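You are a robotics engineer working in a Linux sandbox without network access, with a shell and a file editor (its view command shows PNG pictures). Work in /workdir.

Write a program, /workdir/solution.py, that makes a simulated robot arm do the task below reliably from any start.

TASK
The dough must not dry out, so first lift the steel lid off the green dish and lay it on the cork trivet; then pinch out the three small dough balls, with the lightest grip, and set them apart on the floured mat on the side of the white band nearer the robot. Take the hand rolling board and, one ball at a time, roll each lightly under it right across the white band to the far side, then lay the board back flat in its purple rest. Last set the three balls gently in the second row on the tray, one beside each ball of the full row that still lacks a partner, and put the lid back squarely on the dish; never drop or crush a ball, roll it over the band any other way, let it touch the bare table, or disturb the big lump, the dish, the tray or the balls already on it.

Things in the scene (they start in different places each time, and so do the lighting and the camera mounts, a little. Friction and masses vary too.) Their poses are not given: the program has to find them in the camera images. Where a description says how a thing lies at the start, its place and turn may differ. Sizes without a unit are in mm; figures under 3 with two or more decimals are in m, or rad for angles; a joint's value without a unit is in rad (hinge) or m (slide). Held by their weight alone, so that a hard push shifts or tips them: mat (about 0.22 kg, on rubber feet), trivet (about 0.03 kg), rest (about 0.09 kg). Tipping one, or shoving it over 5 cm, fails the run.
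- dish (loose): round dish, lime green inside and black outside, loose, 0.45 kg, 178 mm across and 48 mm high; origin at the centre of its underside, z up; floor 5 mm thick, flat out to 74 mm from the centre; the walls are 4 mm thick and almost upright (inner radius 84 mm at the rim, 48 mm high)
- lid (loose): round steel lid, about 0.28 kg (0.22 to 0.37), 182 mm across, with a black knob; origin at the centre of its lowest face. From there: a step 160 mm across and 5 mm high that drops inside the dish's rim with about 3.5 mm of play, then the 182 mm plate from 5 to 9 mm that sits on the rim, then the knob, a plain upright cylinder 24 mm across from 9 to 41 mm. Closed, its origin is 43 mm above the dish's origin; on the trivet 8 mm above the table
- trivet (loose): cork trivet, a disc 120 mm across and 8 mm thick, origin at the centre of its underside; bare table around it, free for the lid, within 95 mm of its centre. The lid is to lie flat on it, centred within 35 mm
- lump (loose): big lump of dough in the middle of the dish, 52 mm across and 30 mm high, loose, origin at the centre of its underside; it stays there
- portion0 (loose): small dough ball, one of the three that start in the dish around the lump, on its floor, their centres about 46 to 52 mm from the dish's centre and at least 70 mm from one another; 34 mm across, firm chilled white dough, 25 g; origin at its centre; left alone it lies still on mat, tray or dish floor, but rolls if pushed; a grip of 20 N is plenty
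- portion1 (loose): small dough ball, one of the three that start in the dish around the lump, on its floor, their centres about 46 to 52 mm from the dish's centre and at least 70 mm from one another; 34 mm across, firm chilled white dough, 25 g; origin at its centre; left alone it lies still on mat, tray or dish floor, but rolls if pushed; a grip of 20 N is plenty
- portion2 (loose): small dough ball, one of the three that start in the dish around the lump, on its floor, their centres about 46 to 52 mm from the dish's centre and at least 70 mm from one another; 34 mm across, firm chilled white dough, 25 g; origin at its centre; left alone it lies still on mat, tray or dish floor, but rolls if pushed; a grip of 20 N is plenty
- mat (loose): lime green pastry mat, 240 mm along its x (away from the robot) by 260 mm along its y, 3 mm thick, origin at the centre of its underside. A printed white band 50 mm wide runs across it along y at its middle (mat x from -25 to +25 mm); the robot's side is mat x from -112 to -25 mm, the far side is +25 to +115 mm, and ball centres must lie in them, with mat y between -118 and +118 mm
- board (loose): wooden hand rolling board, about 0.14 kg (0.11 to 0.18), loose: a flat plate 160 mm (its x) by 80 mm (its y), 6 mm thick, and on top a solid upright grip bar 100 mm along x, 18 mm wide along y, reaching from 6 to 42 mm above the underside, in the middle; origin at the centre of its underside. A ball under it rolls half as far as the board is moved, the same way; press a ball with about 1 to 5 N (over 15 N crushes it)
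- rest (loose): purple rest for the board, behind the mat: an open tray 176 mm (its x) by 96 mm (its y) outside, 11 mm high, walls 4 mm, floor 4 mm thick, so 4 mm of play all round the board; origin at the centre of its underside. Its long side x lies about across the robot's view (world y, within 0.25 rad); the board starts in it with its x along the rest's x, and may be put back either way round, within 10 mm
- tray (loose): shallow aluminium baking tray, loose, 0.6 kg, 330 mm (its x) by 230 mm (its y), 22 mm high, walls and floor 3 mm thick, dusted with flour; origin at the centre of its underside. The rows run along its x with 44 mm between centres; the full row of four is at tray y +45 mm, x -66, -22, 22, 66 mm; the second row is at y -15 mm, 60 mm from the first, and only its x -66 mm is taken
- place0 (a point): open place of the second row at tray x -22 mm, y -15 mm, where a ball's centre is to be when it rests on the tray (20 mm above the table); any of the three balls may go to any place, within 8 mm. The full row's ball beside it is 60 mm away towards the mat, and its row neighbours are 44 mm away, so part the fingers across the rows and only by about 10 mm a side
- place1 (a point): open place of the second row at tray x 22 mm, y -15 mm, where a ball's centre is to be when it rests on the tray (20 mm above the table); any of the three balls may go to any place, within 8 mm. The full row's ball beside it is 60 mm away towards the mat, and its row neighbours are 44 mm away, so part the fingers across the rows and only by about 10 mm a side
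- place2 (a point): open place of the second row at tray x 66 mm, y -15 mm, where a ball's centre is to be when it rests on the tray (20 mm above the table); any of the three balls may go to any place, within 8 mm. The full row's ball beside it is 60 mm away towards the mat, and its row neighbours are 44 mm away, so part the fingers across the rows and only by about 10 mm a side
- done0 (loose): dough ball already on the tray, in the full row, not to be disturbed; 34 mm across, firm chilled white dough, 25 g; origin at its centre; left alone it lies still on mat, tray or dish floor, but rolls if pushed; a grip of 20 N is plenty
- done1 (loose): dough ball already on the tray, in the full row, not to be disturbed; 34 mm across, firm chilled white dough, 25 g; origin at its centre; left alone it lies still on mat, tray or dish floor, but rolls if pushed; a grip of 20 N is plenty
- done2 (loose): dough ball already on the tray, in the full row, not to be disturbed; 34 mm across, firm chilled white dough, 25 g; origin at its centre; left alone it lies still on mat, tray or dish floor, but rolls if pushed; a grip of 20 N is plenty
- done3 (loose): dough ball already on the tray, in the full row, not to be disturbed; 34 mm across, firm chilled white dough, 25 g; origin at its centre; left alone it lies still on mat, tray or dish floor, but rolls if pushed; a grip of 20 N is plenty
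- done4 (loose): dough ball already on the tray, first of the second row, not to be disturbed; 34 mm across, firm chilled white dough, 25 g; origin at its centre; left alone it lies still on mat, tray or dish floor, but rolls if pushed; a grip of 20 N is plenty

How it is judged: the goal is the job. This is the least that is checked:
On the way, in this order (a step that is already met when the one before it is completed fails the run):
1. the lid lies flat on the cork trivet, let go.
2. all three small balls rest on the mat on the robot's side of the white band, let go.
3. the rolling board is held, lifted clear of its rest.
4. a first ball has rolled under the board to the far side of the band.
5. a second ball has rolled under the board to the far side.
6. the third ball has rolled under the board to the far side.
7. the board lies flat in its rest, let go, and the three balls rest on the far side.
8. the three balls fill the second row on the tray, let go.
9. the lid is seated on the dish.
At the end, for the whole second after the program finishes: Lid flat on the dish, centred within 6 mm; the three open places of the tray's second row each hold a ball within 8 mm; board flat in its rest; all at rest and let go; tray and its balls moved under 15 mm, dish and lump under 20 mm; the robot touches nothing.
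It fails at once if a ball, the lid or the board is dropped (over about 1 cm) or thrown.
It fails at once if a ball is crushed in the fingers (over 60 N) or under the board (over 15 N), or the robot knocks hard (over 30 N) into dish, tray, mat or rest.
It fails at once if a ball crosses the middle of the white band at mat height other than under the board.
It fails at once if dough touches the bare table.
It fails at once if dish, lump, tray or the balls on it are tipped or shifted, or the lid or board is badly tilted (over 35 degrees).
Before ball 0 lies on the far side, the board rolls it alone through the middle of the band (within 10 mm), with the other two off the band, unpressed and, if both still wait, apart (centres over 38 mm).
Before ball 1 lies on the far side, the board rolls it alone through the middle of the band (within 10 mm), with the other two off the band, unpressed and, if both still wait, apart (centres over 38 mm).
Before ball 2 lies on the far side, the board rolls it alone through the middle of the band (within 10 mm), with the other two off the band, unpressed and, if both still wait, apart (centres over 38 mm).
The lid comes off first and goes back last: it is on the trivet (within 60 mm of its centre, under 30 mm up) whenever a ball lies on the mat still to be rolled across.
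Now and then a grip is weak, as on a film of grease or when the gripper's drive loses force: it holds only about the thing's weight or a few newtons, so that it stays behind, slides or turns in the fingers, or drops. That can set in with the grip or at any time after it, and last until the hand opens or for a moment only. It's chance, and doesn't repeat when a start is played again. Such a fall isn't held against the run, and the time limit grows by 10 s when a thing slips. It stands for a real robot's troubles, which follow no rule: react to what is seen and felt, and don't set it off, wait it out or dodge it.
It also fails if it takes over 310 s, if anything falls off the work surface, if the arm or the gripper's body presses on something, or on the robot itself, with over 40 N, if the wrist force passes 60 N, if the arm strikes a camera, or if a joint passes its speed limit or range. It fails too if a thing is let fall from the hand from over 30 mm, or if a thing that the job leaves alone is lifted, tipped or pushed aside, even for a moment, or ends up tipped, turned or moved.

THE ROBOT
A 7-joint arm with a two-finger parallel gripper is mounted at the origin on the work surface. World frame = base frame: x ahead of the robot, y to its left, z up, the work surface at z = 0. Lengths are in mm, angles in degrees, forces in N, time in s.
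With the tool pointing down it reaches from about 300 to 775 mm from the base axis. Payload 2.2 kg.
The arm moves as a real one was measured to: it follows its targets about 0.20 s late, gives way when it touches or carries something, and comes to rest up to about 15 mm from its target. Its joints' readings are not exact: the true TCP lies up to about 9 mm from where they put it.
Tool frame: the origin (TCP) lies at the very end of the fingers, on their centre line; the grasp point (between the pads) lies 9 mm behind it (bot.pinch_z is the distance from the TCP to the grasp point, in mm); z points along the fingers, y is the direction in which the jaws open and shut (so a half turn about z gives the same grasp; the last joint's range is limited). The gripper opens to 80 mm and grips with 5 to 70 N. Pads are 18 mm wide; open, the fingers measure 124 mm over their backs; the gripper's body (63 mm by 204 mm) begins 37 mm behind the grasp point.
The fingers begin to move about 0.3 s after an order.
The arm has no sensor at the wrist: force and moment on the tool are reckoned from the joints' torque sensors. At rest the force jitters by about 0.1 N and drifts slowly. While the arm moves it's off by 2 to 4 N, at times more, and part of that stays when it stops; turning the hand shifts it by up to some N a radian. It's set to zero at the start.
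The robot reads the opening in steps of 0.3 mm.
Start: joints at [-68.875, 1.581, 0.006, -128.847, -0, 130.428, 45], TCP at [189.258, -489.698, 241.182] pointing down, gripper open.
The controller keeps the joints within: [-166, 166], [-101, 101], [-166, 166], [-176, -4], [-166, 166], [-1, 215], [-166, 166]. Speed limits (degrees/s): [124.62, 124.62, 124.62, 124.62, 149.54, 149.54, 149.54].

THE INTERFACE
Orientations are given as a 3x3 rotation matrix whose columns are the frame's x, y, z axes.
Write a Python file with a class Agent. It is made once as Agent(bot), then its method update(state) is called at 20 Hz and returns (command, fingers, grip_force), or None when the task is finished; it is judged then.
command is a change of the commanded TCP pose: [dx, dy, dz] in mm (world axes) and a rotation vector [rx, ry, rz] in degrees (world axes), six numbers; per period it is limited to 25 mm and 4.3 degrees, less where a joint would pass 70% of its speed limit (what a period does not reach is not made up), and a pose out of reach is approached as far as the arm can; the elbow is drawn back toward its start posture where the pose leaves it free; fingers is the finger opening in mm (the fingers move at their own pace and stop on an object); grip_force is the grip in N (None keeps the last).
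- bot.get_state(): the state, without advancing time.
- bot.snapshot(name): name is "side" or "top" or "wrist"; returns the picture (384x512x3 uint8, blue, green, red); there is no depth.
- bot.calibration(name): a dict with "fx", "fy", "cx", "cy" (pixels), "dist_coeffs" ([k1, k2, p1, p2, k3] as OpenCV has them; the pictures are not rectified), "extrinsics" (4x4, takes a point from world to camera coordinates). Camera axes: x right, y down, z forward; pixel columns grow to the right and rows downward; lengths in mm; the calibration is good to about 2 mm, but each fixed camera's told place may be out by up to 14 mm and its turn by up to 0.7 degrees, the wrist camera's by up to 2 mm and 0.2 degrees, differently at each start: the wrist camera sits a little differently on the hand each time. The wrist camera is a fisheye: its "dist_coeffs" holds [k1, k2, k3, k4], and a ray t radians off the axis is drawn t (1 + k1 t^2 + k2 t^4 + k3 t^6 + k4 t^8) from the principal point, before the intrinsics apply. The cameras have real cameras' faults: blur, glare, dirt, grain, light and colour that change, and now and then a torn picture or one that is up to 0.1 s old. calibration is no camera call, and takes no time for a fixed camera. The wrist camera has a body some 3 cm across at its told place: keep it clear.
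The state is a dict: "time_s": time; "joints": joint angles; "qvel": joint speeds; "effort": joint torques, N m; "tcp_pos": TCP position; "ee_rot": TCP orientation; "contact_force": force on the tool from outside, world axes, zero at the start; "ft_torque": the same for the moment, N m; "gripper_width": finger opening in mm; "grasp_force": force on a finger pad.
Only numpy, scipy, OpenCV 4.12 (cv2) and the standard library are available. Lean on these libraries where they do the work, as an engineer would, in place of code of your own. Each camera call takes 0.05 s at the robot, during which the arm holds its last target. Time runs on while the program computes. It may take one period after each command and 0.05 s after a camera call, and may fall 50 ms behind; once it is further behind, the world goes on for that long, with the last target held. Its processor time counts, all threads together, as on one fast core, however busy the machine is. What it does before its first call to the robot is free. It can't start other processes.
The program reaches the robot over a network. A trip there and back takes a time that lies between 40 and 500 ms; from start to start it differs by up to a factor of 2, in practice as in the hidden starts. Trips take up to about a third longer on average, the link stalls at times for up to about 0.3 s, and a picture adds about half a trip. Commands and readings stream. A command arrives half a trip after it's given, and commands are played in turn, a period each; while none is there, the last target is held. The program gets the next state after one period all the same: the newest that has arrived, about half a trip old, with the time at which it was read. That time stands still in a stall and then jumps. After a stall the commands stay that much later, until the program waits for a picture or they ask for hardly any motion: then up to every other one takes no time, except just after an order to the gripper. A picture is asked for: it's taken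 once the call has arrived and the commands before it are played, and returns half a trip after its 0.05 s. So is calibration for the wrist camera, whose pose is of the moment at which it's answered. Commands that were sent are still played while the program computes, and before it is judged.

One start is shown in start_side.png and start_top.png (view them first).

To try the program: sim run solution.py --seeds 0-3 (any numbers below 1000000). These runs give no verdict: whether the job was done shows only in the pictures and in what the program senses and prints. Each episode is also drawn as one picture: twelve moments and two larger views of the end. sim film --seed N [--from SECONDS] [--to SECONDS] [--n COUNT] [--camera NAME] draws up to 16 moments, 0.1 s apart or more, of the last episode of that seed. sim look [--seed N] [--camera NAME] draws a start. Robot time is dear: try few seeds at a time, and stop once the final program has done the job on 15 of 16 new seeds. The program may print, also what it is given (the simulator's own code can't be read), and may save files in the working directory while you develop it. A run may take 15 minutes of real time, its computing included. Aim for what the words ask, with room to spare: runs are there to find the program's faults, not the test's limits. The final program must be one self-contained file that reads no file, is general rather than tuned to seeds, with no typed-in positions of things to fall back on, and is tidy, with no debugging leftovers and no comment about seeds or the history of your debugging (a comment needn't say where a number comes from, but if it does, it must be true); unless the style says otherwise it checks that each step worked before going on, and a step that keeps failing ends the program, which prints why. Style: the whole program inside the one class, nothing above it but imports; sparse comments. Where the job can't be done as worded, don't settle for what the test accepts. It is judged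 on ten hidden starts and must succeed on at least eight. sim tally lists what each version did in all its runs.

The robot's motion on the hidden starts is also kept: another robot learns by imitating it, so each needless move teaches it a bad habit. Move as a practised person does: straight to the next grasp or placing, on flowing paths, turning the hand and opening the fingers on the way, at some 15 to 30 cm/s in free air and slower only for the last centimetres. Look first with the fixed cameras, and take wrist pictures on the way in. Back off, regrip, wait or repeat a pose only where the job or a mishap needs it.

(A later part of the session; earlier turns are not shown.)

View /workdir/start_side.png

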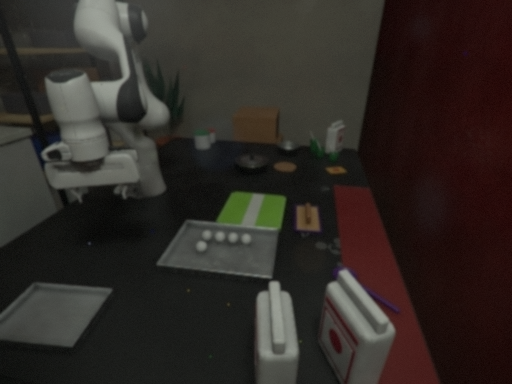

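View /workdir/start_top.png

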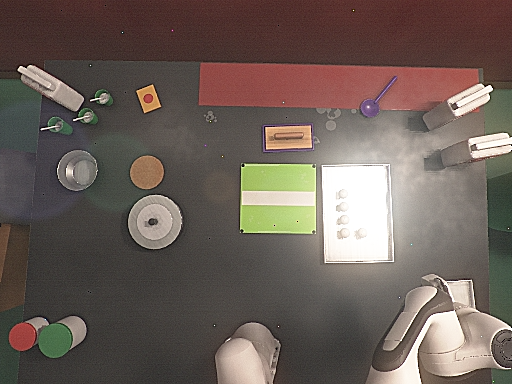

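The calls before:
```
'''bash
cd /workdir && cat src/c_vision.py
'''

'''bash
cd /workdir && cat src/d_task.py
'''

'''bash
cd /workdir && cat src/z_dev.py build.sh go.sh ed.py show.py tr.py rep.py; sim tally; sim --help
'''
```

```text
    # ---- pictures

    def camera(self, name):
        c = self.bot.calibration(name)
        return {"fisheye": name == "wrist", "extrinsics": np.array(c["extrinsics"]),
                "distortion": np.array(c["dist_coeffs"], float),
                "matrix": np.array([[c["fx"], 0, c["cx"]], [0, c["fy"], c["cy"]], [0, 0, 1]])}

    def fixed_view(self, name):
        image = np.median([self.bot.snapshot(name) for _ in range(3)], axis=0).astype(np.float32)
        self.state = self.bot.get_state()
        return dict(self.camera(name), image=cv2.GaussianBlur(image, (0, 0), 0.8))

    def look(self):
        before = self.hand()
        picture = self.bot.snapshot("wrist")
        self.state = self.bot.get_state()
        drift = self.between(before, self.hand())
        return dict(self.wrist_view(picture, self.shifted(before, drift / 2)), drift=np.linalg.norm(drift[:3]))

    def wrist_view(self, picture, hand):
        """The picture with its camera pose, and with the gripper blanked out as NaN."""
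        half = self.state["gripper_width"] / 2
        view = dict(self.wrist, hand=hand, extrinsics=self.wrist["extrinsics"] @ np.linalg.inv(hand))
        image = picture.astype(np.float32)
        # The sensor draws the brightest glare black.
        glare = cv2.blur(cv2.inRange(picture, (250, 250, 250), (255, 255, 255)), (31, 31)) > 70
        burnt = cv2.dilate(cv2.inRange(picture, (0, 0, 0), (12, 12, 12)), np.ones((5, 5))) > 0
        image[glare & burnt] = 255
        view["image"] = cv2.GaussianBlur(image, (0, 0), 0.7)
        edge = self.project(view, self.at(self.pose(hand), [(19, y, 46) for y in np.linspace(-108, 108, 13)]))
        below = np.vstack([edge, [edge[-1, 0], len(image)], [edge[0, 0], len(image)]])
        cv2.fillPoly(view["image"], [below.astype(np.int32)], (np.nan,) * 3)
        for side in (-1, 1):
            self.blank(view, self.pose(hand), [(x, side * (half + y), z) for x in (-11, 11)
                                               for y, z in ((-1, -1), (11, -1), (-1, 46), (27, 46))])
        return view

    def blank(self, view, pose, points):
        hull = cv2.convexHull(self.project(view, self.at(pose, points)).round().astype(np.int32))
        cv2.fillConvexPoly(view["image"], hull, (np.nan,) * 3)

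    @staticmethod
    def project(view, points):
        local = points @ view["extrinsics"][:3, :3].T + view["extrinsics"][:3, 3]
        local[:, 2] = np.maximum(local[:, 2], 1)
        lens = cv2.fisheye if view["fisheye"] else cv2
        pixels = lens.projectPoints(local[None], np.zeros(3), np.zeros(3), view["matrix"], view["distortion"])
        return pixels[0].reshape(-1, 2)

    @staticmethod
    def plan(view, corner, cell, shape):
        """The picture redrawn on a level grid that starts at corner; columns run along x."""
        grid = np.array([[cell, 0, corner[0]], [0, cell, corner[1]], [0, 0, corner[2]], [0, 0, 1]])
        lens = cv2.fisheye if view["fisheye"] else cv2
        maps = lens.initUndistortRectifyMap(view["matrix"], view["distortion"],
                                            np.linalg.inv(view["extrinsics"][:3] @ grid), np.eye(3),
                                            shape, cv2.CV_32FC1)
        return cv2.remap(view["image"], *maps, cv2.INTER_LINEAR, borderValue=(np.nan,) * 3)

    @staticmethod
    def edge_field(image, soft):
        """Edge direction as a doubled angle, so that bright-on-dark equals dark-on-bright."""
        gx, gy = (np.atleast_3d(cv2.Sobel(image, cv2.CV_32F, *d)) / 8 for d in ((1, 0), (0, 1)))
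        xx, yy, xy = (gx * gx).mean(2), (gy * gy).mean(2), (gx * gy).mean(2)
        return np.nan_to_num(np.dstack([xx - yy, 2 * xy]) / (xx + yy + soft ** 2)[..., None])

    @staticmethod
    def tint(kind, image):
        b, g, r = np.moveaxis(image, -1, 0)
        if kind == "mat":
            return np.clip((g - b - np.maximum(r - g, 0)) / 60, 0, 1)
        if kind in ("trivet", "rest", "board"):
            return np.clip(np.minimum(r - g + 10, g - b) / 50, 0, 0.5)
        return np.minimum(np.minimum(b, g), r) / 400

    def find(self, view, kind, around, span, yaws=(0,), avoid=()):
        """Best match of a thing's outline and colour within span of a pose; returns pose, score."""
        size, height, cell = self.SHAPES[kind]
        half = int(np.hypot.reduce(size) / cell / 2) + 5
        reach = (np.broadcast_to(span, 2) / cell).astype(int)
        corner = np.r_[around[:2] - (reach + half) * cell, around[2] + height]
        image = self.plan(view, corner, cell, tuple(2 * (reach + half) + 1))
        edges, colour = self.edge_field(image, 5), self.tint(kind, image)
        colour = np.nan_to_num(colour, nan=np.nanmedian(colour) if np.isfinite(colour).any() else 0)
        x, y = np.meshgrid(*[np.arange(-half, half + 1) * cell] * 2)
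        xs, ys = np.meshgrid(*[around[i] + np.arange(-reach[i], reach[i] + 1) * cell for i in (0, 1)])
        barred = sum(np.hypot(xs - p[0], ys - p[1]) < radius for p, radius in avoid)
        best = around, -np.inf
        for yaw in yaws:
            c, s = np.cos(np.radians(yaw)), np.sin(np.radians(yaw))
            if len(size) == 1:
                outside = np.hypot(x, y) - size[0] / 2
            else:
                outside = np.maximum(abs(c * x + s * y) - size[0] / 2, abs(c * y - s * x) - size[1] / 2)
            inside, wider = (np.clip(grow - outside / cell / 1.5, 0, 1).astype(np.float32) for grow in (0.5, 3))
            outline, ring = self.edge_field(inside * 255, 30), wider - inside
            score = (cv2.matchTemplate(edges, outline / np.linalg.norm(outline, axis=2).sum(), cv2.TM_CCORR)
                     + cv2.matchTemplate(colour, inside / inside.sum() - ring / ring.sum(), cv2.TM_CCORR)
                     - 9 * barred)
            i = score.argmax()
            if score.flat[i] > best[1]:
                best = np.array([xs.flat[i], ys.flat[i], around[2], yaw, 0, 0]), score.flat[i]
        return best

    @staticmethod
    def round_edge(radius, low, high, eye, count):
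        """Short segments along the silhouette of an upright cylinder, seen from eye."""
        angle = np.linspace(0, 2 * np.pi, count, endpoint=False)[:, None] + [-0.01, 0.01]
        x, y = radius * np.cos(angle), radius * np.sin(angle)
        facing = x[:, :1] * eye[0] + y[:, :1] * eye[1] > radius ** 2
        return np.dstack([x, y, np.where(facing, low, high) + 0 * x])

    @staticmethod
    def square_edge(length, width, height, count):
        along = np.linspace(-0.88, 0.88, count)[:, None] + [-0.01, 0.01]
        one = np.ones_like(along)
        sides = ((along, -one), (one, along), (-along, one), (-one, -along))
        return np.vstack([np.dstack([x * length / 2, y * width / 2, one * height]) for x, y in sides])

    def outline(self, kind, eye):
        if kind == "lid":
            return np.vstack([self.round_edge(91, 5, 9, eye, 60), self.round_edge(12, 12, 41, eye, 24)])
        if kind == "dish":
            return self.round_edge(88.5, 48, 48, eye, 72)
        if kind == "trivet":
            return self.round_edge(60, 0, 8, eye, 40)
        if kind == "mat":
            band = self.square_edge(50, 260, 3, 16)
            return np.vstack([self.square_edge(240, 260, 3, 16), band[16:32], band[48:]])
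        if kind == "ball":
            far = np.linalg.norm(eye)
            ring = self.round_edge(17 * np.sqrt(1 - (17 / far) ** 2), 17 ** 2 / far, 17 ** 2 / far, eye, 36)
            return ring @ Rotation.align_vectors([eye], [[0, 0, 1]])[0].as_matrix().T
        size, height, _ = self.SHAPES[kind]
        return self.square_edge(*size, height, 20)

    def fit(self, view, kind, guess, doubt, searches=(8, 5, 3, 2)):
        """Refine a pose, known to within doubt, by matching the thing's outline to edges.

        Returns the pose and the share of the outline in view that lies on an edge.
        """
        pose, doubt = np.array(guess, float), np.array(doubt, float)
        free = np.flatnonzero(doubt)
        for search in searches:
            eye = np.linalg.inv(view["extrinsics"] @ self.frame(pose))[:3, 3]
            segments = self.outline(kind, eye)
            start, end = (self.project(view, self.at(pose, segments[:, i])) for i in (0, 1))
            normal = (end - start)[:, ::-1] * [-1, 1]
            normal /= np.linalg.norm(normal, axis=1, keepdims=True) + 1e-9
            offsets = np.arange(-search - 1, search + 1.1, 0.5)
            probes = (start[:, None] + offsets[:, None] * normal[:, None]).astype(np.float32)
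            profile = cv2.remap(view["image"], probes, None, cv2.INTER_LINEAR, borderValue=(np.nan,) * 3)
            seen = np.isfinite(profile).all((1, 2))
            if seen.sum() < 10:
                return pose, 0.0
            profile, normal, start, points = profile[seen], normal[seen], start[seen], segments[seen, 0]
            slope = self.edge_strength(kind, profile)
            peak = 1 + (slope * np.exp(-0.5 * (offsets[1:-1] / search) ** 2))[:, 1:-1].argmax(1)
            before, top, after = (slope[np.arange(len(peak)), peak + i] for i in (-1, 0, 1))
            bend = np.maximum(2 * top - before - after, 1e-3)
            found = offsets[peak + 1] + np.clip((after - before) / bend / 4, -0.5, 0.5)
            weight = np.clip(top / 12, 0, 1)
            moved = [self.project(view, self.at(pose + 0.1 * doubt * np.eye(6)[i], points)) for i in free]
            shift = np.array([((m - start) * normal).sum(1) * 10 for m in moved]).T
            rows = np.vstack([shift * weight[:, None], 0.5 * np.eye(len(free))])
            wanted = np.r_[found * weight, 0.5 * (guess - pose)[free] / doubt[free]]
            step = least_squares(lambda x: rows @ x - wanted, np.zeros(len(free)), lambda x: rows.copy(),
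                                 loss="cauchy", f_scale=search / 4, max_nfev=12).x
            pose[free] += step * doubt[free]
        return pose, np.mean((abs(shift @ step - found) < 1) & (top > 3.5))

    @staticmethod
    def edge_strength(kind, profile):
        """Strength of the edge at each step of profiles that run outward."""
        change = profile[:, 2:] - profile[:, :-2]
        if kind == "ball":
            return abs(change @ [0.11, 0.59, 0.3]) + np.maximum(change @ [-1.5, 1.5, 0], 0)
        if kind == "dish":
            return np.maximum(change @ [0.5, -1, 0], 0)
        if kind == "rest":
            return np.maximum(change @ [-0.7, 1, -0.3], 0)
        return np.linalg.norm(change, axis=2) / np.sqrt(3)

    def locate(self, view, kind, guess, span, turn=0, height=5):
        """Find a thing lying level near its guessed pose and measure it; None if it is not there."""
        rough, score = self.find(view, kind, guess, span, guess[3] + np.arange(-turn, turn + 1, 3))
        tilt = 0.6 * (kind in ("mat", "tray"))
        pose, share = self.fit(view, kind, rough, [6, 6, height, 3 * (len(self.SHAPES[kind][0]) > 1), tilt, tilt])
        self.note(view, kind, guess, rough, score, pose, share)
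        # An apparent tilt comes from the joint readings; it is taken out about the point under the hand.
        pivot = np.r_[self.relative(view["hand"][:3, 3], pose)[:2], self.SHAPES[kind][1]]
        return self.moved(self.level(self.at(pose, pivot), 0, pose[3]), -pivot) if share > 0.45 else None

    def locate_askew(self, view, kind, guess, span):
        """The same for a lid or board that fell, and may lie at any height, turned or tilted."""
        yaws = guess[3] + (np.arange(-90, 90, 6) if kind == "board" else np.zeros(1))
        fits = []
        for height in (4, 24, 44):
            rough, score = self.find(view, kind, self.level(guess, self.mat[2] + height - guess[2]), span, yaws)
            fits.append(self.fit(view, kind, rough, [10, 10, 12, 6 * (kind == "board"), 8, 8], (14, 10, 7, 5, 3, 2)))
            self.note(view, kind, guess, rough, score, *fits[-1])
        pose, share = max(fits, key=lambda f: f[1])
        if np.linalg.norm(pose[4:]) < 3:
            pose[4:] = 0
        return pose if share > 0.5 and np.linalg.norm(pose[4:]) < 32 else None

    def measure_hold(self, view, kind):
        """The hand's pose on the lid or board it grips, which may have slid or swung."""
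        hand, best = self.pose(view["hand"]), (None, 0.37)
        for sunk, pitch in ((0, 0), (10, 0), (4, 12), (4, -12)):
            guess = self.moved(self.moved(hand, [0, 0, 9, 0, pitch, 0]), [0, 0, -9 - self.hold[2] - sunk])
            pose, share = self.fit(view, kind, guess, [4, 2, 4, kind == "board", 3, 0])
            self.note(view, kind, guess, guess, 0, pose, share)
            if share > best[1] + 0.08:
                best = self.relative(hand, pose), share
            if share > 0.8:
                break
        hold = best[0]
        if hold is not None: print("raw", hold)
        if hold is not None and abs(hold[4]) < 2.5 and abs(hold[2] - self.hold[2]) < 3.5:
            hold[[2, 4]] = self.hold[2], 0
        return hold

    def find_ball(self, view, around, span, avoid=()):
        """The roundest white thing of a ball's size within span; returns its pose and score."""
        steps = np.arange(-span, span + 1, 2.0 if span < 100 else 3.5)
        centres = np.array([(around[0] + x, around[1] + y, around[2]) for x in steps for y in steps])
        allowed = self.gap(centres.T, around) <= span
        for spot, radius in avoid:
            allowed &= self.gap(centres.T, spot) > radius
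        if not allowed.any():
            return around, 0.0
        centres = centres[allowed]
        side = np.cross(centres - np.linalg.inv(view["extrinsics"])[:3, 3], [1, 0, 0])
        pixels = self.project(view, centres)
        rims = self.project(view, centres + 17 * side / np.linalg.norm(side, axis=1, keepdims=True))
        angle = np.linspace(0, 2 * np.pi, 24, endpoint=False)
        c, s = np.cos(angle), np.sin(angle)
        spokes = np.linalg.norm(rims - pixels, axis=1)[:, None, None] * np.c_[c, s]

        def sample(image, reach):
            probes = (pixels[:, None] + reach * spokes).astype(np.float32)
            return np.moveaxis(cv2.remap(image, probes, None, cv2.INTER_LINEAR, borderValue=(np.nan,) * 4), -1, 0)

        light_and_green = cv2.transform(view["image"], np.array([[0.11, 0.59, 0.3], [-2, 2, 0]]))
        slopes = [cv2.Sobel(light_and_green, cv2.CV_32F, *d) / 8 for d in ((1, 0), (0, 1))]
        lx, gx, ly, gy = sample(np.dstack(slopes), 1)
        light, green = lx * c + ly * s, gx * c + gy * s
        total = lx ** 2 + ly ** 2 + gx ** 2 + gy ** 2
        radial = (2 * light ** 2 + green * abs(green) + green ** 2 - total) / (total + 1.5)
        score = np.nansum(radial, axis=1) / np.maximum(np.isfinite(radial).sum(1), 18)
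        inside = np.nan_to_num(sample(view["image"], 0.5), nan=200).mean(2)
        score -= 1.5 * np.maximum(1 - inside.min(0) / (inside.max(0) + 1) - 0.15, 0)
        score -= np.maximum(0.55 - inside.mean(0) / np.nanpercentile(view["image"][::8, ::8], 98), 0)
        best = (score - 0.1 * self.gap(centres.T, around) / span).argmax()
        return self.level(centres[best]), score[best]

    def locate_ball(self, view, around, span, avoid=(), sure=0.33):
        rough, score = self.find_ball(view, around, span, avoid)
        pose, share = self.fit(view, "ball", rough, [2, 2, 0, 0, 0, 0], (2, 2))
        self.note(view, "ball", around, rough, score, pose, share)
        return pose if score > sure and share > 0.4 else None

    def shows_green(self, view, ball):
        """Whether the mat or the dish's floor shows where the ball should be."""
        probes = self.project(view, ball[:3] + np.array([(x, y, 0) for x in (-6, 0, 6) for y in (-6, 0, 6)]))
        b, g, _ = cv2.remap(view["image"], probes[None].astype(np.float32), None, cv2.INTER_LINEAR)[0].mean(0)
        return b < 0.68 * g

    def row_evidence(self, view, tray):
        """Positive if the finished balls show where this tray pose puts them, negative if opposite."""
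        x, y = np.meshgrid(*[np.linspace(-18, 18, 9)] * 2)
        patch = np.c_[x.ravel(), y.ravel(), 0 * x.ravel()]
        points = (np.array(self.DONE)[:, None] + patch).reshape(-1, 3)
        spreads = []
        for turn in (1, -1):
            pixels = self.project(view, self.at(tray, points * [turn, turn, 1])).astype(np.float32)
            grey = cv2.remap(view["image"], pixels.reshape(5, 81, 2), None, cv2.INTER_LINEAR).mean(2)
            spreads.append(np.median(np.std(grey, axis=1)))
        return np.nan_to_num((spreads[0] - spreads[1]) / (sum(spreads) + 4))

    def note(self, *a):
        pass
```

```text
    # ---- the scene

    def scan(self, view, kinds):
        """Find the kinds of thing anywhere within reach; returns those that were not clear."""
        unclear = []
        for kind in kinds:
            around, span = self.level(self.WORKSPACE, 43 * (kind == "lid")), (240, 560)
            if kind == "rest":
                around, span = self.moved(self.mat, [240, 0, 0]), (70, 160)
            yaws = {"mat": range(-12, 13, 3), "rest": range(72, 109, 3), "tray": range(-90, 90, 6)}
            taken = [(self.mat, 170), (self.rest, 100), (self.tray, 170)] if kind not in yaws else []
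            pose, score = self.find(view, kind, around, span, yaws.get(kind, [0]), taken)
            if kind in ("mat", "tray"):
                pose = self.fit(view, kind, pose, [5, 5, 0, 4, 0, 0], (4, 2))[0]
            setattr(self, kind, pose)
            if score < (0.6 if view["fisheye"] else 0.7):
                unclear.append(kind)
        return unclear

    def survey(self):
        self.wrist = self.camera("wrist")
        self.wrist["extrinsics"] = self.wrist["extrinsics"] @ self.hand()
        top = self.fixed_view("top")
        unclear = self.scan(top, ("mat", "rest", "tray", "trivet", "lid"))
        self.row_votes = 0 if "tray" in unclear else self.row_evidence(top, self.tray)
        if unclear:
            yield from self.travel(self.level(self.WORKSPACE + np.array([-100, 0, 230])))
            _, found = yield from self.observe(lambda view: None if self.scan(view, unclear) else True)
            if not found:
                raise self.Stop(f"could not find the {' and the '.join(unclear)}")
        print(self.mat, self.rest, self.trivet, self.tray, self.lid, self.row_votes, unclear)

    def approach(self, target, width):
        """Bring the empty hand to the target, first up and out from whatever it is down beside."""
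        yield from self.travel(target, clear=32 * (self.goal[2] < self.mat[2] + 68), width=width)

    def keep_at(self, what, done, attempt, moves=1):
        """Repeat attempt until done() holds, with a few tries to spare for mishaps."""
        for _ in range(moves + self.TRIES):
            if done():
                return
            try:
                yield from attempt()
            except self.Slip:
                print("lost the grip while trying to", what)
                yield from self.note_loss()
        if not done():
            raise self.Stop(f"could not {what}")

    def note_loss(self):
        """Stop, open the hand, and remember about where the thing was lost."""
        where = self.pose(self.hand())
        if self.handling in ("lid", "board"):
            pose = getattr(self, self.handling)
            setattr(self, self.handling, np.r_[where[:2], pose[2], self.goal[3], 0, 0])
        else:
            self.ruled_out = self.ruled_out + [where] if self.held_width is None else []
            self.balls[self.handling][:2] = where[:2]
        self.astray.add(self.handling)
        self.halt()
        self.goal[2] = max(self.goal[2], where[2])
        yield from self.release(50)

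    def look_down_on(self, spot, measure, pictures=3):
        """Raise the wrist camera over a spot, for a wide view."""
        yaw = self.reachable(self.goal[3], spot)
        target = self.moved(self.level(spot, self.mat[2] + 150 - spot[2], yaw), [-25, 0, 0])
        target[:2] *= min(1, 720 / np.linalg.norm(target[:2]))
        yield from self.approach(target, 50)
        return (yield from self.observe(measure, pictures))

    def sight(self, kind, yaw, width):
        """Hover over the lid or the board and measure it, searching first if it has strayed."""
        pose = getattr(self, kind)
        if kind not in self.astray:
            guess = self.level(pose, 0, yaw)
            yield from self.approach(self.raised(guess, 72), width)
            view, found = yield from self.observe(lambda v: self.locate(v, kind, guess, 36, 6 * (kind == "board")))
            if found is not None:
                return view, found
        _, pose = yield from self.look_down_on(pose, lambda v: self.locate_askew(v, kind, self.level(pose, 0, yaw), 130))
        if pose is None:
            raise self.Stop(f"could not find the {kind}")
        if kind == "board":
            pose = self.moved(pose, [0, 0, 0, self.nearest_yaw(pose[3], pose, yaw) - pose[3]])
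        yield from self.approach(self.moved(pose, [0, 0, 76]), width)
        view, closer = yield from self.observe(lambda v: self.locate_askew(v, kind, pose, 20))
        self.astray.discard(kind)
        return view, pose if closer is None else closer

    # ---- the lid

    def open_dish(self):
        yaw = self.bearing(self.lid) - 20
        view, lid = yield from self.sight("lid", yaw, 50)
        if self.dish is None:
            shift = self.level(lid - self.lid)
            self.mat, self.rest, self.tray, self.trivet = (
                pose + shift for pose in (self.mat, self.rest, self.tray, self.trivet))
            trivet = self.locate(view, "trivet", self.trivet, 30, height=1)
            self.trivet = self.trivet if trivet is None else trivet
            self.dish, self.closed_height = self.level(lid, -43), lid[2]
        self.lid, self.handling = lid, "lid"
        yield from self.pick_up(self.moved(lid, [0, 0, self.LID_HOLD]), 24, 40, 2.8,
                                max(28, self.closed_height + 24 - lid[2]), max(28, self.closed_height + 8 - lid[2]))
        away = (self.trivet - self.dish)[:2]
        spot = self.level(self.trivet, 8, yaw)
        spot[:2] += away / np.linalg.norm(away) * np.clip(198 - np.linalg.norm(away), 0, 15)
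        yield from self.travel(self.raised(spot, self.LID_HOLD + 58))
        yield from self.finish(3)
        print("touch", round((yield from self.touch_down(self.raised(spot, self.LID_HOLD))), 1))
        yield from self.release(46)
        self.lid = spot
        yield from self.approach(self.level(self.dish, 95, yaw), 52)
        view, balls = yield from self.observe(self.look_into_dish, 5)
        lid = self.locate(view, "lid", spot, 30)
        if lid is not None and self.gap(lid, self.trivet) > 28:
            self.lid = lid
        elif balls is None:
            raise self.Stop("could not find three balls in the dish")
        else:
            self.balls = balls

    def look_into_dish(self, view):
        dish = self.locate(view, "dish", self.dish, 16, height=2)
        self.dish = self.dish if dish is None else dish
        balls = []
        for _ in range(3):
            taken = [(self.dish, 38)] + [(ball, 32) for ball in balls]
            balls.append(self.locate_ball(view, self.level(self.dish, 22), 66, taken))
            if balls[-1] is None:
                return None
        return balls

    def close_dish(self):
        heading = self.bearing(self.dish - self.trivet) % 360
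        yaw = min(self.reachable(heading - np.array([85, 275]), self.dish), key=lambda y: abs(y - self.goal[3]))
        view, lid = yield from self.sight("lid", yaw, 50)
        self.lid, self.handling = lid, "lid"
        yield from self.pick_up(self.moved(lid, [0, 0, self.LID_HOLD]), 24, 40, 2.8,
                                max(28, self.closed_height + 22 - lid[2]), max(28, self.closed_height + 14 - lid[2]))
        self.hold = self.relative(self.gripped_at, lid) * [0, 0, 1, 0, 0, 0]
        # Short of the dish, its rim shows beside the lid.
        place = np.r_[self.dish[:2], self.closed_height, yaw, 0, 0]
        short = self.raised(place, self.LID_HOLD + 22)
        short[:2] -= 48 * np.array([np.cos(np.radians(heading)), np.sin(np.radians(heading))])
        yield from self.travel(short, speed=240)
        view, hold = yield from self.observe(lambda v: self.measure_hold(v, "lid"))
        hold = self.hold if hold is None else hold
        held = self.pose(view["hand"] @ np.linalg.inv(self.frame(hold)))
        self.blank(view, held, self.round_edge(93, 9, 9, (0, 0), 40)[:, 0])
        dish, share = self.fit(view, "dish", self.dish, [6, 6, 0.5, 0, 0, 0], (6, 4, 3, 2))
        self.note(view, "dish", self.dish, self.dish, 0, dish, share)
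        print("hold", hold, dish - self.dish, share)
        if share > 0.6 and self.gap(dish, self.dish) < 15:
            place[:2] = dish[:2]
        target = self.moved(place, hold)
        yield from self.travel(self.raised(target, 18), speed=150)
        yield from self.finish(2)
        seated = yield from self.seat(target)
        yield from self.release(50)
        yield from self.approach(self.raised(place, 72), 50)
        _, lid = yield from self.observe(lambda v: self.locate(v, "lid", place, 30))
        self.lid = place if lid is None else lid
        self.closed = self.gap(self.lid, place) < (9 if seated else 4) and (seated or lid is not None)
        print("lid", self.lid - place, seated)

    # ---- the balls

    def on_mat(self, i):
        return self.relative(self.balls[i][:3], self.mat)[:2]

    def can_roll(self, i):
        x, y = self.on_mat(i)
        lane_free = all(abs(self.on_mat(j)[1] - y) > 52 or abs(self.on_mat(j)[1]) > 140 for j in range(3) if j != i)
        return i not in self.astray and -66 < x < 36 and abs(y) < 88 and lane_free

    def is_across(self, i):
        x, y = self.on_mat(i)
        return i in self.rolled and i not in self.astray and 36 <= x < 108 and abs(y) < 112

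    def resting(self, ball):
        """The ball at the height of whatever lies under it."""
        def over(pose, length, width):
            return (abs(self.relative(ball[:3], pose)[:2]) < [length / 2, width / 2]).all()

        supports = ((self.gap(ball, self.dish) < 84, self.dish[2] + 5), (self.gap(ball, self.lid) < 88, self.lid[2] + 11),
                    (over(self.rest, 170, 90), self.mat[2] + 10), (over(self.tray, 330, 230), self.tray[2] + 3),
                    (over(self.mat, 240, 260), self.mat[2] + 3), (True, self.mat[2]))
        return self.level([*ball[:2], 17 + next(height for under, height in supports if under)])

    def taken(self, i):
        """Spots (point, radius) where ball i cannot be."""
        others = [(ball, 28) for j, ball in enumerate(self.balls) if j != i and j not in self.astray]
        return others + [(p, 28) for p in self.at(self.tray, self.DONE)] + [(self.dish, 36)]

    def check_balls(self, view, which):
        """Follow balls that have moved, and mark those that are gone."""
        for i in set(which) - self.astray:
            ball = self.locate_ball(view, self.balls[i], 22, self.taken(i), 0.6)
            if ball is None and self.shows_green(view, self.balls[i]):
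                ball = self.locate_ball(view, self.balls[i], 110, self.taken(i), 0.6)
                if ball is None:
                    self.astray.add(i)
            if ball is not None and self.gap(ball, self.balls[i]) > 0.08 * self.gap(ball, self.goal):
                self.balls[i] = ball

    def find_strays(self):
        for i in sorted(self.astray & {0, 1, 2}):
            spot = self.level(self.balls[i], self.mat[2] + 20 - self.balls[i][2])
            barred = self.taken(i) + [(p, 12) for p in self.ruled_out[1:]] + [(self.lid, 30)]
            sightings = []

            def at_rest(view):
                sightings.append(self.locate_ball(view, spot, 260, barred, 0.5))
                last = sightings[-2:]
                still = len(last) == 2 and all(p is not None for p in last) and self.gap(*last) < 3
                return last[1] if still else None

            view, ball = yield from self.look_down_on(spot, at_rest, 8)
            if ball is None:
                ball = self.locate_ball(self.fixed_view("top"), self.level(self.WORKSPACE, 20), 400, barred, 0.5)
            if ball is None or not 300 < np.linalg.norm(ball[:2]) < 775:
                raise self.Stop("could not find a fallen ball within reach")
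            self.balls[i] = self.resting(ball)
            self.astray.discard(i)
            self.check_balls(view, {0, 1, 2} - {i})

    def ball_grip(self, i, wanted_yaw):
        """The hand pose and opening for ball i that leave the fingers room, turning little."""
        ball = self.balls[i]
        walls = ((self.dish, self.round_edge(86, 0, 0, (0, 0), 120)), (self.tray, self.square_edge(327, 227, 0, 60)),
                 (self.rest, self.square_edge(172, 92, 0, 30)))
        discs = np.array([(*p[:2], radius - 11) for p, radius in self.taken(i)]
                         + [(*p[:2], 3) for pose, edge in walls for p in self.at(pose, edge[:, 0])])
        options = []
        for yaw in wanted_yaw + np.arange(-90, 90, 5):
            c, s = np.cos(np.radians(yaw)), np.sin(np.radians(yaw))
            x, y = ((discs[:, :2] - ball[:2]) @ [[c, -s], [s, c]]).T
            yaw = self.nearest_yaw(yaw, ball, wanted_yaw)
            for width, shift in ((52, 0), (44, 0), (44, 4), (44, -4)):
                outside = np.maximum([abs(x - shift) - 10, abs(abs(y) - width / 2 - 10) - 10], 0)
                room = (np.hypot(*outside) - discs[:, 2]).min()
                cost = -min(room, 7) + 0.02 * abs(yaw - wanted_yaw) + 0.5 * (52 - width + abs(shift))
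                options.append((cost, yaw, shift, width))
        _, yaw, shift, width = min(options)
        return self.moved(self.level(ball, self.BALL_HOLD, yaw), [shift, 0, 0]), width

    def sight_ball(self, i, yaw):
        """Hover over ball i and measure it; if glare hides it, its last known place stands."""
        target, width = self.ball_grip(i, yaw)
        yield from self.approach(self.raised(target, 60), width)
        if self.just_seen:
            self.just_seen = False
            yield from self.finish(4)
            return None
        view, ball = yield from self.observe(lambda v: self.locate_ball(v, self.balls[i], 22, self.taken(i)), 2)
        if ball is not None:
            self.balls[i] = ball
        elif self.shows_green(view, self.balls[i]):
            self.astray.add(i)
        return view

    def take_ball(self, i, exact=False):
        def note_offset(view):
            ball = self.locate_ball(view, self.balls[i], 8)
            if ball is not None:
                self.ball_ahead = self.relative(ball, self.pose(view["hand"]))[0]

        target, self.width = self.ball_grip(i, self.goal[3])
        self.handling, self.ball_ahead = i, self.relative(self.balls[i], target)[0]
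        height, clear = (62, 50) if self.gap(target, self.dish) < 84 else (58, 36)
        yield from self.pick_up(target, 34, 5, 0.25, height, clear, note_offset if exact else None)
        self.ruled_out = []

    def set_down(self, i, spot, yaw):
        target = self.moved(self.level(spot, self.BALL_HOLD, yaw), [-self.ball_ahead, 0, 0])
        print("touch", round((yield from self.touch_down(target, reach=1)), 1))
        yield from self.release(48)
        self.balls[i] = self.level(spot)

    def not_laid_out(self):
        return [i for i in range(3) if not self.can_roll(i) and not self.is_across(i)]

    def ball_to_mat(self):
        yield from self.find_strays()
        if not self.not_laid_out():
            return
        i = min(self.not_laid_out(), key=lambda j: abs(self.ball_grip(j, self.goal[3])[0][3] - self.goal[3]))
        yield from self.sight_ball(i, self.goal[3])
        if i in self.astray or i not in self.not_laid_out():
            return
        yield from self.take_ball(i)
        used = [y for x, y in (self.on_mat(j) for j in range(3) if j != i) if abs(x) < 125 and abs(y) < 135]
        lane = max(self.LANES, key=lambda y: min([60] + [abs(y - other) for other in used]))
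        yaw = self.goal[3] + np.clip(self.mat[3] - self.goal[3], -40, 40)
        yield from self.travel(self.level(self.at(self.mat, [self.NEAR, lane, 20]), 45, yaw), over=self.goal[2])
        if "mat" not in self.measured:
            view, mat = yield from self.observe(lambda v: self.locate(v, "mat", self.mat, 36, 3))
            if mat is None:
                raise self.Stop("could not see the mat")
            self.mat = mat
            self.measured.add("mat")
            tray = self.locate(view, "tray", self.tray, 30, 3)
            self.row_votes += 0 if tray is None else self.row_evidence(view, tray)
        yield from self.finish(6)
        yield from self.set_down(i, self.at(self.mat, [self.NEAR, lane, 20]), yaw)
        self.rolled.discard(i)

    def placed(self):
        """Which ball fills which place of the second row."""
        return {i: n for i in set(range(3)) - self.astray for n, place in enumerate(self.at(self.tray, self.PLACES))
                if self.gap(self.balls[i], place) < 6}

    def ball_to_tray(self):
        yield from self.find_strays()
        waiting = set(range(3)) - set(self.placed())
        if not waiting:
            return
        i = min(waiting, key=lambda j: self.gap(self.balls[j], self.tray))
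        yaw = self.nearest_yaw(self.tray[3], self.tray, 0)
        # Filled from the camera's side, the whole row is in view when the hand comes up for the last time.
        place = max((p for n, p in enumerate(self.PLACES) if n not in self.placed().values()),
                    key=lambda p: p[0] * np.cos(np.radians(yaw - self.tray[3])))
        view = yield from self.sight_ball(i, yaw)
        if not self.serving:
            self.check_balls(view, waiting - {i})
            if not all(map(self.is_across, range(3))):
                yield from self.roll_all()
                return
        if i in self.astray or i in self.placed():
            return
        self.serving = True
        yield from self.take_ball(i, exact=True)
        yield from self.travel(self.level(self.at(self.tray, place), 45, yaw), over=self.goal[2])
        if "tray" not in self.measured:
            view, tray = yield from self.observe(lambda v: self.locate(v, "tray", self.tray, 36, 3))
            if tray is None:
                raise self.Stop("could not see the tray")
            self.tray = tray
            self.measured.add("tray")
            print("votes", self.row_votes, self.row_evidence(view, tray))
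        yield from self.finish(3)
        yield from self.set_down(i, self.at(self.tray, place), yaw)
        if len(waiting) == 1:
            yield from self.inspect_tray()

    def inspect_tray(self):
        yield from self.travel(self.raised(self.goal, 70))
        view, tray = yield from self.observe(lambda v: self.locate(v, "tray", self.tray, 16), 2)
        if tray is None:
            return
        spots = {i: self.moved(tray, self.relative(self.balls[i], self.tray)) for i in range(3)}
        for i, spot in spots.items():
            others = [(p, 28) for p in [*self.at(tray, self.DONE)] + [p for j, p in spots.items() if j != i]]
            ball = self.locate_ball(view, spot, 12, others)
            if ball is None:
                ball = self.locate_ball(view, spot, 90, others, 0.6)
            if ball is not None:
                self.balls[i] = self.level(self.moved(self.tray, self.relative(ball, tray)))
            print("tray", None if ball is None else self.relative(ball, tray)[:2])

    # ---- the board

    def roll_all(self):
        yield from self.keep_at("roll the balls across the band",
                                lambda: self.board_home and all(map(self.is_across, range(3))), self.roll_balls)

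    def roll_balls(self):
        yield from self.keep_at("set the balls out on the mat", lambda: not self.not_laid_out(), self.ball_to_mat, 3)
        if self.board is None:
            self.board = self.raised(self.rest, 4)
        view, board = yield from self.sight("board", self.nearest_yaw(self.board[3], self.board, self.goal[3]), 44)
        if "rest" not in self.measured or self.gap(board, self.rest) < 40:
            guess = self.rest if "rest" in self.measured else self.level(board, -4, board[3])
            rest = self.locate(view, "rest", guess, 20 if "rest" in self.measured else 6, height=0.3)
            self.rest = guess if rest is None else rest
            self.measured.add("rest")
        self.board, self.handling, self.board_home = board, "board", False
        yield from self.pick_up(self.moved(board, [0, 0, self.BOARD_HOLD]), 18, 60, 1.4,
                                max(32, self.mat[2] + 59 - board[2]), 30)
        self.hold = self.relative(self.gripped_at, board) * [0, 0, 1, 0, 0, 0]
        for _ in range(3 + self.TRIES):
            waiting = [i for i in range(3) if not self.is_across(i)]
            if not waiting or self.not_laid_out():
                break
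            if not (yield from self.roll(min(waiting, key=lambda i: (self.on_mat(i)[0] < -36, self.on_mat(i)[1])))):
                break
        yield from self.return_board()

    def carry_board(self, target, over):
        clear = 14 * (self.goal[2] < self.mat[2] + 48 + self.BOARD_HOLD)
        yield from self.travel(target, over=over, clear=clear, speed=260)
        view, hold = yield from self.observe(lambda v: self.measure_hold(v, "board"))
        hold = self.hold if hold is None else hold
        held = self.pose(view["hand"] @ np.linalg.inv(self.frame(hold)))
        self.blank(view, held, self.square_edge(162, 82, 6, 20)[:, 0])
        hold[0] *= abs(hold[0]) > 5
        return view, hold

    def roll(self, i):
        """Roll ball i to the far side; False if the board has to be gripped afresh."""
        x, y = self.on_mat(i)
        # The board moves twice as far as the ball, which passes under its middle half way.
        start = self.moved(self.mat, [x - (self.FAR - x) / 2, y, 37])
        view, hold = yield from self.carry_board(self.raised(start, self.BOARD_HOLD + 22), 0)
        self.check_balls(view, {0, 1, 2} - {i})
        if self.grip_is_weak() or abs(hold[4]) > 4 or hold[2] > self.hold[2] + 7 or abs(hold[0]) > 10:
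            return False
        if self.not_laid_out() or any(j != i and not self.is_across(j) and self.on_mat(j)[0] > -36 for j in range(3)):
            return True
        touched = yield from self.touch_down(self.moved(start, hold))
        print("btouch", round(touched, 1))
        if abs(touched) > 6.5:
            return False
        origin, weight, press, idle, sound = self.state["tcp_pos"], self.load, self.PRESS, 0, True
        self.stroke(self.at(self.mat, [2 * (self.FAR - x), 0, 0]) - self.mat[:3], 100, 2)
        while idle < 6:
            felt = np.mean(self.forces) - self.free_force
            press = np.clip(press + 0.1 * (self.PRESS - felt), -3, 9)
            self.load = weight - press
            yield from self.tick()
            if sound and (abs(self.state["tcp_pos"][2] - origin[2]) > 7 or felt > 9):
                sound = False
                self.halt()
            idle += not self.strokes
            self.balls[i] = self.level(self.at(self.mat, [x + self.gap(self.state["tcp_pos"], origin) / 2, y, 20]))
        self.load, self.touching = weight, False
        self.rolled.add(i)
        return sound

    def return_board(self):
        place = self.level(self.rest, 4, self.nearest_yaw(self.rest[3], self.rest, self.board[3]))
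        view, hold = yield from self.carry_board(self.raised(place, self.BOARD_HOLD + 40), self.mat[2] + self.BOARD_HOLD + 59)
        self.check_balls(view, self.rolled)
        self.board_home = yield from self.seat(self.moved(place, hold))
        yield from self.release(42)
        self.board = place

    # ---- the job

    def run(self):
        self.start_motion()
        self.dish = self.board = self.handling = None
        self.balls, self.ruled_out = [], []
        self.astray, self.measured, self.rolled = set(), set(), set()
        self.board_home = self.serving = self.closed = False
        self.just_seen = True
        yield from self.survey()
        yield from self.keep_at("lay the lid on the trivet", lambda: self.balls, self.open_dish)
        yield from self.roll_all()
        if self.row_votes < 0:
            self.tray = self.moved(self.tray, [0, 0, 0, 180])
        yield from self.keep_at("fill the second row", lambda: len(self.placed()) == 3, self.ball_to_tray, 3)
        yield from self.keep_at("put the lid back", lambda: self.closed, self.close_dish)
        print("done")
```

```text


import pickle, time, traceback
np.set_printoptions(precision=1, suppress=True, linewidth=200)
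Base = Agent
class Spy:
    def __init__(s, bot, f): s.b, s.f = bot, f
    def snapshot(s, n):
        im = s.b.snapshot(n); pickle.dump(('p', n, im, s.b.get_state()), s.f); return im
    def calibration(s, n):
        c = s.b.calibration(n); pickle.dump(('c', n, c, s.b.get_state()), s.f); return c
    def get_state(s): return s.b.get_state()
class Agent(Base):
    def __init__(s, bot):
        name = 'd/r%d.pkl' % (int(time.time()) % 10 ** 5 * 1000 + int.from_bytes(__import__('os').urandom(2),'big') % 1000); print('LOG', name)
        s.f = open(name, 'wb'); s.tag = ''
        super().__init__(Spy(bot, s.f))
    def update(s, st):
        try: r = super().update(st)
        except Exception: print(traceback.format_exc()[-700:]); r = None
        if r is not None:
            r = s.inject(r)
            g = s.program; tag = []
            while g is not None: tag.append(g.gi_code.co_name); g = g.gi_yieldfrom
            pickle.dump(('s', st, s.ref.copy(), tag[1:-1], r, s.trim.copy(), s.load), s.f)
        s.f.flush()
        return r
    def inject(s, r): return r
    def note(s, view, *a):
        pickle.dump(('n', s.state['time_s'], {k: v for k, v in view.items() if k != 'image'}, *[np.copy(x) if isinstance(x, np.ndarray) else x for x in a]), s.f)
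cat src/a_head.py src/b_motion.py src/c_vision.py src/d_task.py > core.py
cat core.py src/z_dev.py > dev.py
sh build.sh; sim run ${2:-dev.py} --seeds $1 | tee last.txt | grep -v "^seed.*drawn" | sed 's/peaks (forces.*limit)://; s/printed://; s/ of it while the program computed//' | awk '/^seed/{printf "\n\n"} {sub(/^ +/,"");printf "%s | ", $0}'; echo
def sub(f,*pairs):
    p='src/'+[x for x in ('a_head','b_motion','c_vision','d_task','z_dev') if x[0]==f][0]+'.py';s=open(p).read()
    for a,b in zip(pairs[::2],pairs[1::2]):
        assert s.count(a)==1,(s.count(a),a)
        s=s.replace(a,b)
    open(p,'w').write(s)
from u import *
import sys,core
A=core.Agent(None)
def views(path):
    L=load(path);out=[]
    for r in L:
        if r[0]=='p': cur=dict(name=r[1],pic=r[2],st=r[3],notes=[]);out.append(cur)
        if r[0]=='n': cur['notes'].append(r[1:])
    return L,out
def draw(im,view,kind,pose,col,k):
    eye=np.linalg.inv(view['extrinsics']@A.frame(pose))[:3,3]
    for p in A.project(view,A.at(pose,A.outline(kind,eye)[:,0])): cv2.circle(im,tuple(np.clip((p+.5)*k-.5,-9,9999).round().astype(int)),1 if k>1.5 else 0,col,-1)
if __name__=='__main__':
    L,V=views(sys.argv[1]);ims=[];k=float(sys.argv[2]) if len(sys.argv)>2 else 1.2
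    sel=eval(sys.argv[3]) if len(sys.argv)>3 else None
    for i,v in enumerate([v for v in V if v['name']=='wrist']):
        if sel and i not in sel: continue
        im=cv2.resize(v['pic'],None,fx=k,fy=k,interpolation=cv2.INTER_CUBIC)
        for t,view,kind,guess,rough,score,pose,share in v['notes']:
            print(i,f'{t:.1f} {kind:6s}',pose,'d',(pose-guess)[:4],f'{score:.2f} {share:.2f}')
            draw(im,view,kind,pose,(0,0,255) if share>.4 else (255,0,0),k)
        im=im[int(20*k):int(280*k),int(86*k):int(426*k)].copy()
        ims.append(cv2.putText(im,f"{i} {v['st']['time_s']:.1f}",(3,15),0,.5,(255,0,255),2))
    cv2.imwrite('m.png',grid(ims,max(1,int(2050/ims[0].shape[1]))))
from u import *
import sys
L=load(sys.argv[1]);a,b=map(float,sys.argv[2:4]);n=int(sys.argv[4]) if len(sys.argv)>4 else 1
for i,r in enumerate([r for r in L if r[0]=='s' and a<=r[1]['time_s']<=b]):
    st=r[1]
    if i%n==0:
        e=Rot.from_matrix(st['ee_rot']@np.diag([1,-1,-1])).as_euler('ZYX',degrees=True)
        print(f"{st['time_s']:.2f}",'/'.join(r[3][-2:]),r[2][:4],st['tcp_pos'],e,'F',st['contact_force'],f"w{st['gripper_width']:.1f} g{st['grasp_force']:.1f} L{r[6]:.1f}",r[5][:3])
from show import *
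def replay(path,Ag=core.Agent):
    """yield (agent, view, rec) for each wrist picture"""
    L,V=views(path);a=Ag(None)
    c=[r for r in L if r[0]=='c' and r[1]=='wrist'][0]
    class B:
        def calibration(s,n):return [r for r in L if r[0]=='c' and r[1]==n][0][2]
    a.bot=B();a.state=c[3];a.wrist=a.camera('wrist');a.wrist['extrinsics']=a.wrist['extrinsics']@a.hand()
    for v in V:
        if v['name']=='wrist':
            a.state=v['st'];yield a,a.wrist_view(v['pic'],v['notes'][0][1]['hand'] if v['notes'] else a.hand()),v
version 1, probe0.py: 1 runs, on seeds 0; peak wrist force 2 N, highest fall 0 mm, largest shift of a thing to be left alone 0 mm
version 2, probe1.py: 1 runs, on seeds 0; peak wrist force 10 N, highest fall 0 mm, largest shift of a thing to be left alone 0 mm
version 3, dev.py: 1 runs, on seeds 0; peak wrist force 4 N, highest fall 0 mm, largest shift of a thing to be left alone 0 mm
version 4, dev.py: 1 runs, on seeds 0; peak wrist force 5 N, highest fall 0 mm, largest shift of a thing to be left alone 0 mm
version 5, dev.py: 1 runs, on seeds 0; peak wrist force 5 N, highest fall 0 mm, largest shift of a thing to be left alone 0 mm
version 6, dev.py: 3 runs, on seeds 1-3; peak wrist force 4 N, highest fall 1 mm, largest shift of a thing to be left alone 2 mm
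version 7, dev.py: 4 runs, on seeds 4-7; peak wrist force 6 N, highest fall 0 mm, largest shift of a thing to be left alone 6 mm
version 8, probe2.py: 1 runs, on seeds 6; peak wrist force 1 N, highest fall 0 mm, largest shift of a thing to be left alone 0 mm
version 9, dev.py: 4 runs, on seeds 8-11; peak wrist force 5 N, highest fall 0 mm, largest shift of a thing to be left alone 0 mm
version 10, probe3.py: 1 runs, on seeds 10; peak wrist force 1 N, highest fall 0 mm, largest shift of a thing to be left alone 0 mm
The program as it stands hasn't run.
usage: sim [-h] {run,look,film,tally} ...

positional arguments:
  {run,look,film,tally}

options:
  -h, --help            show this help message and exit
```

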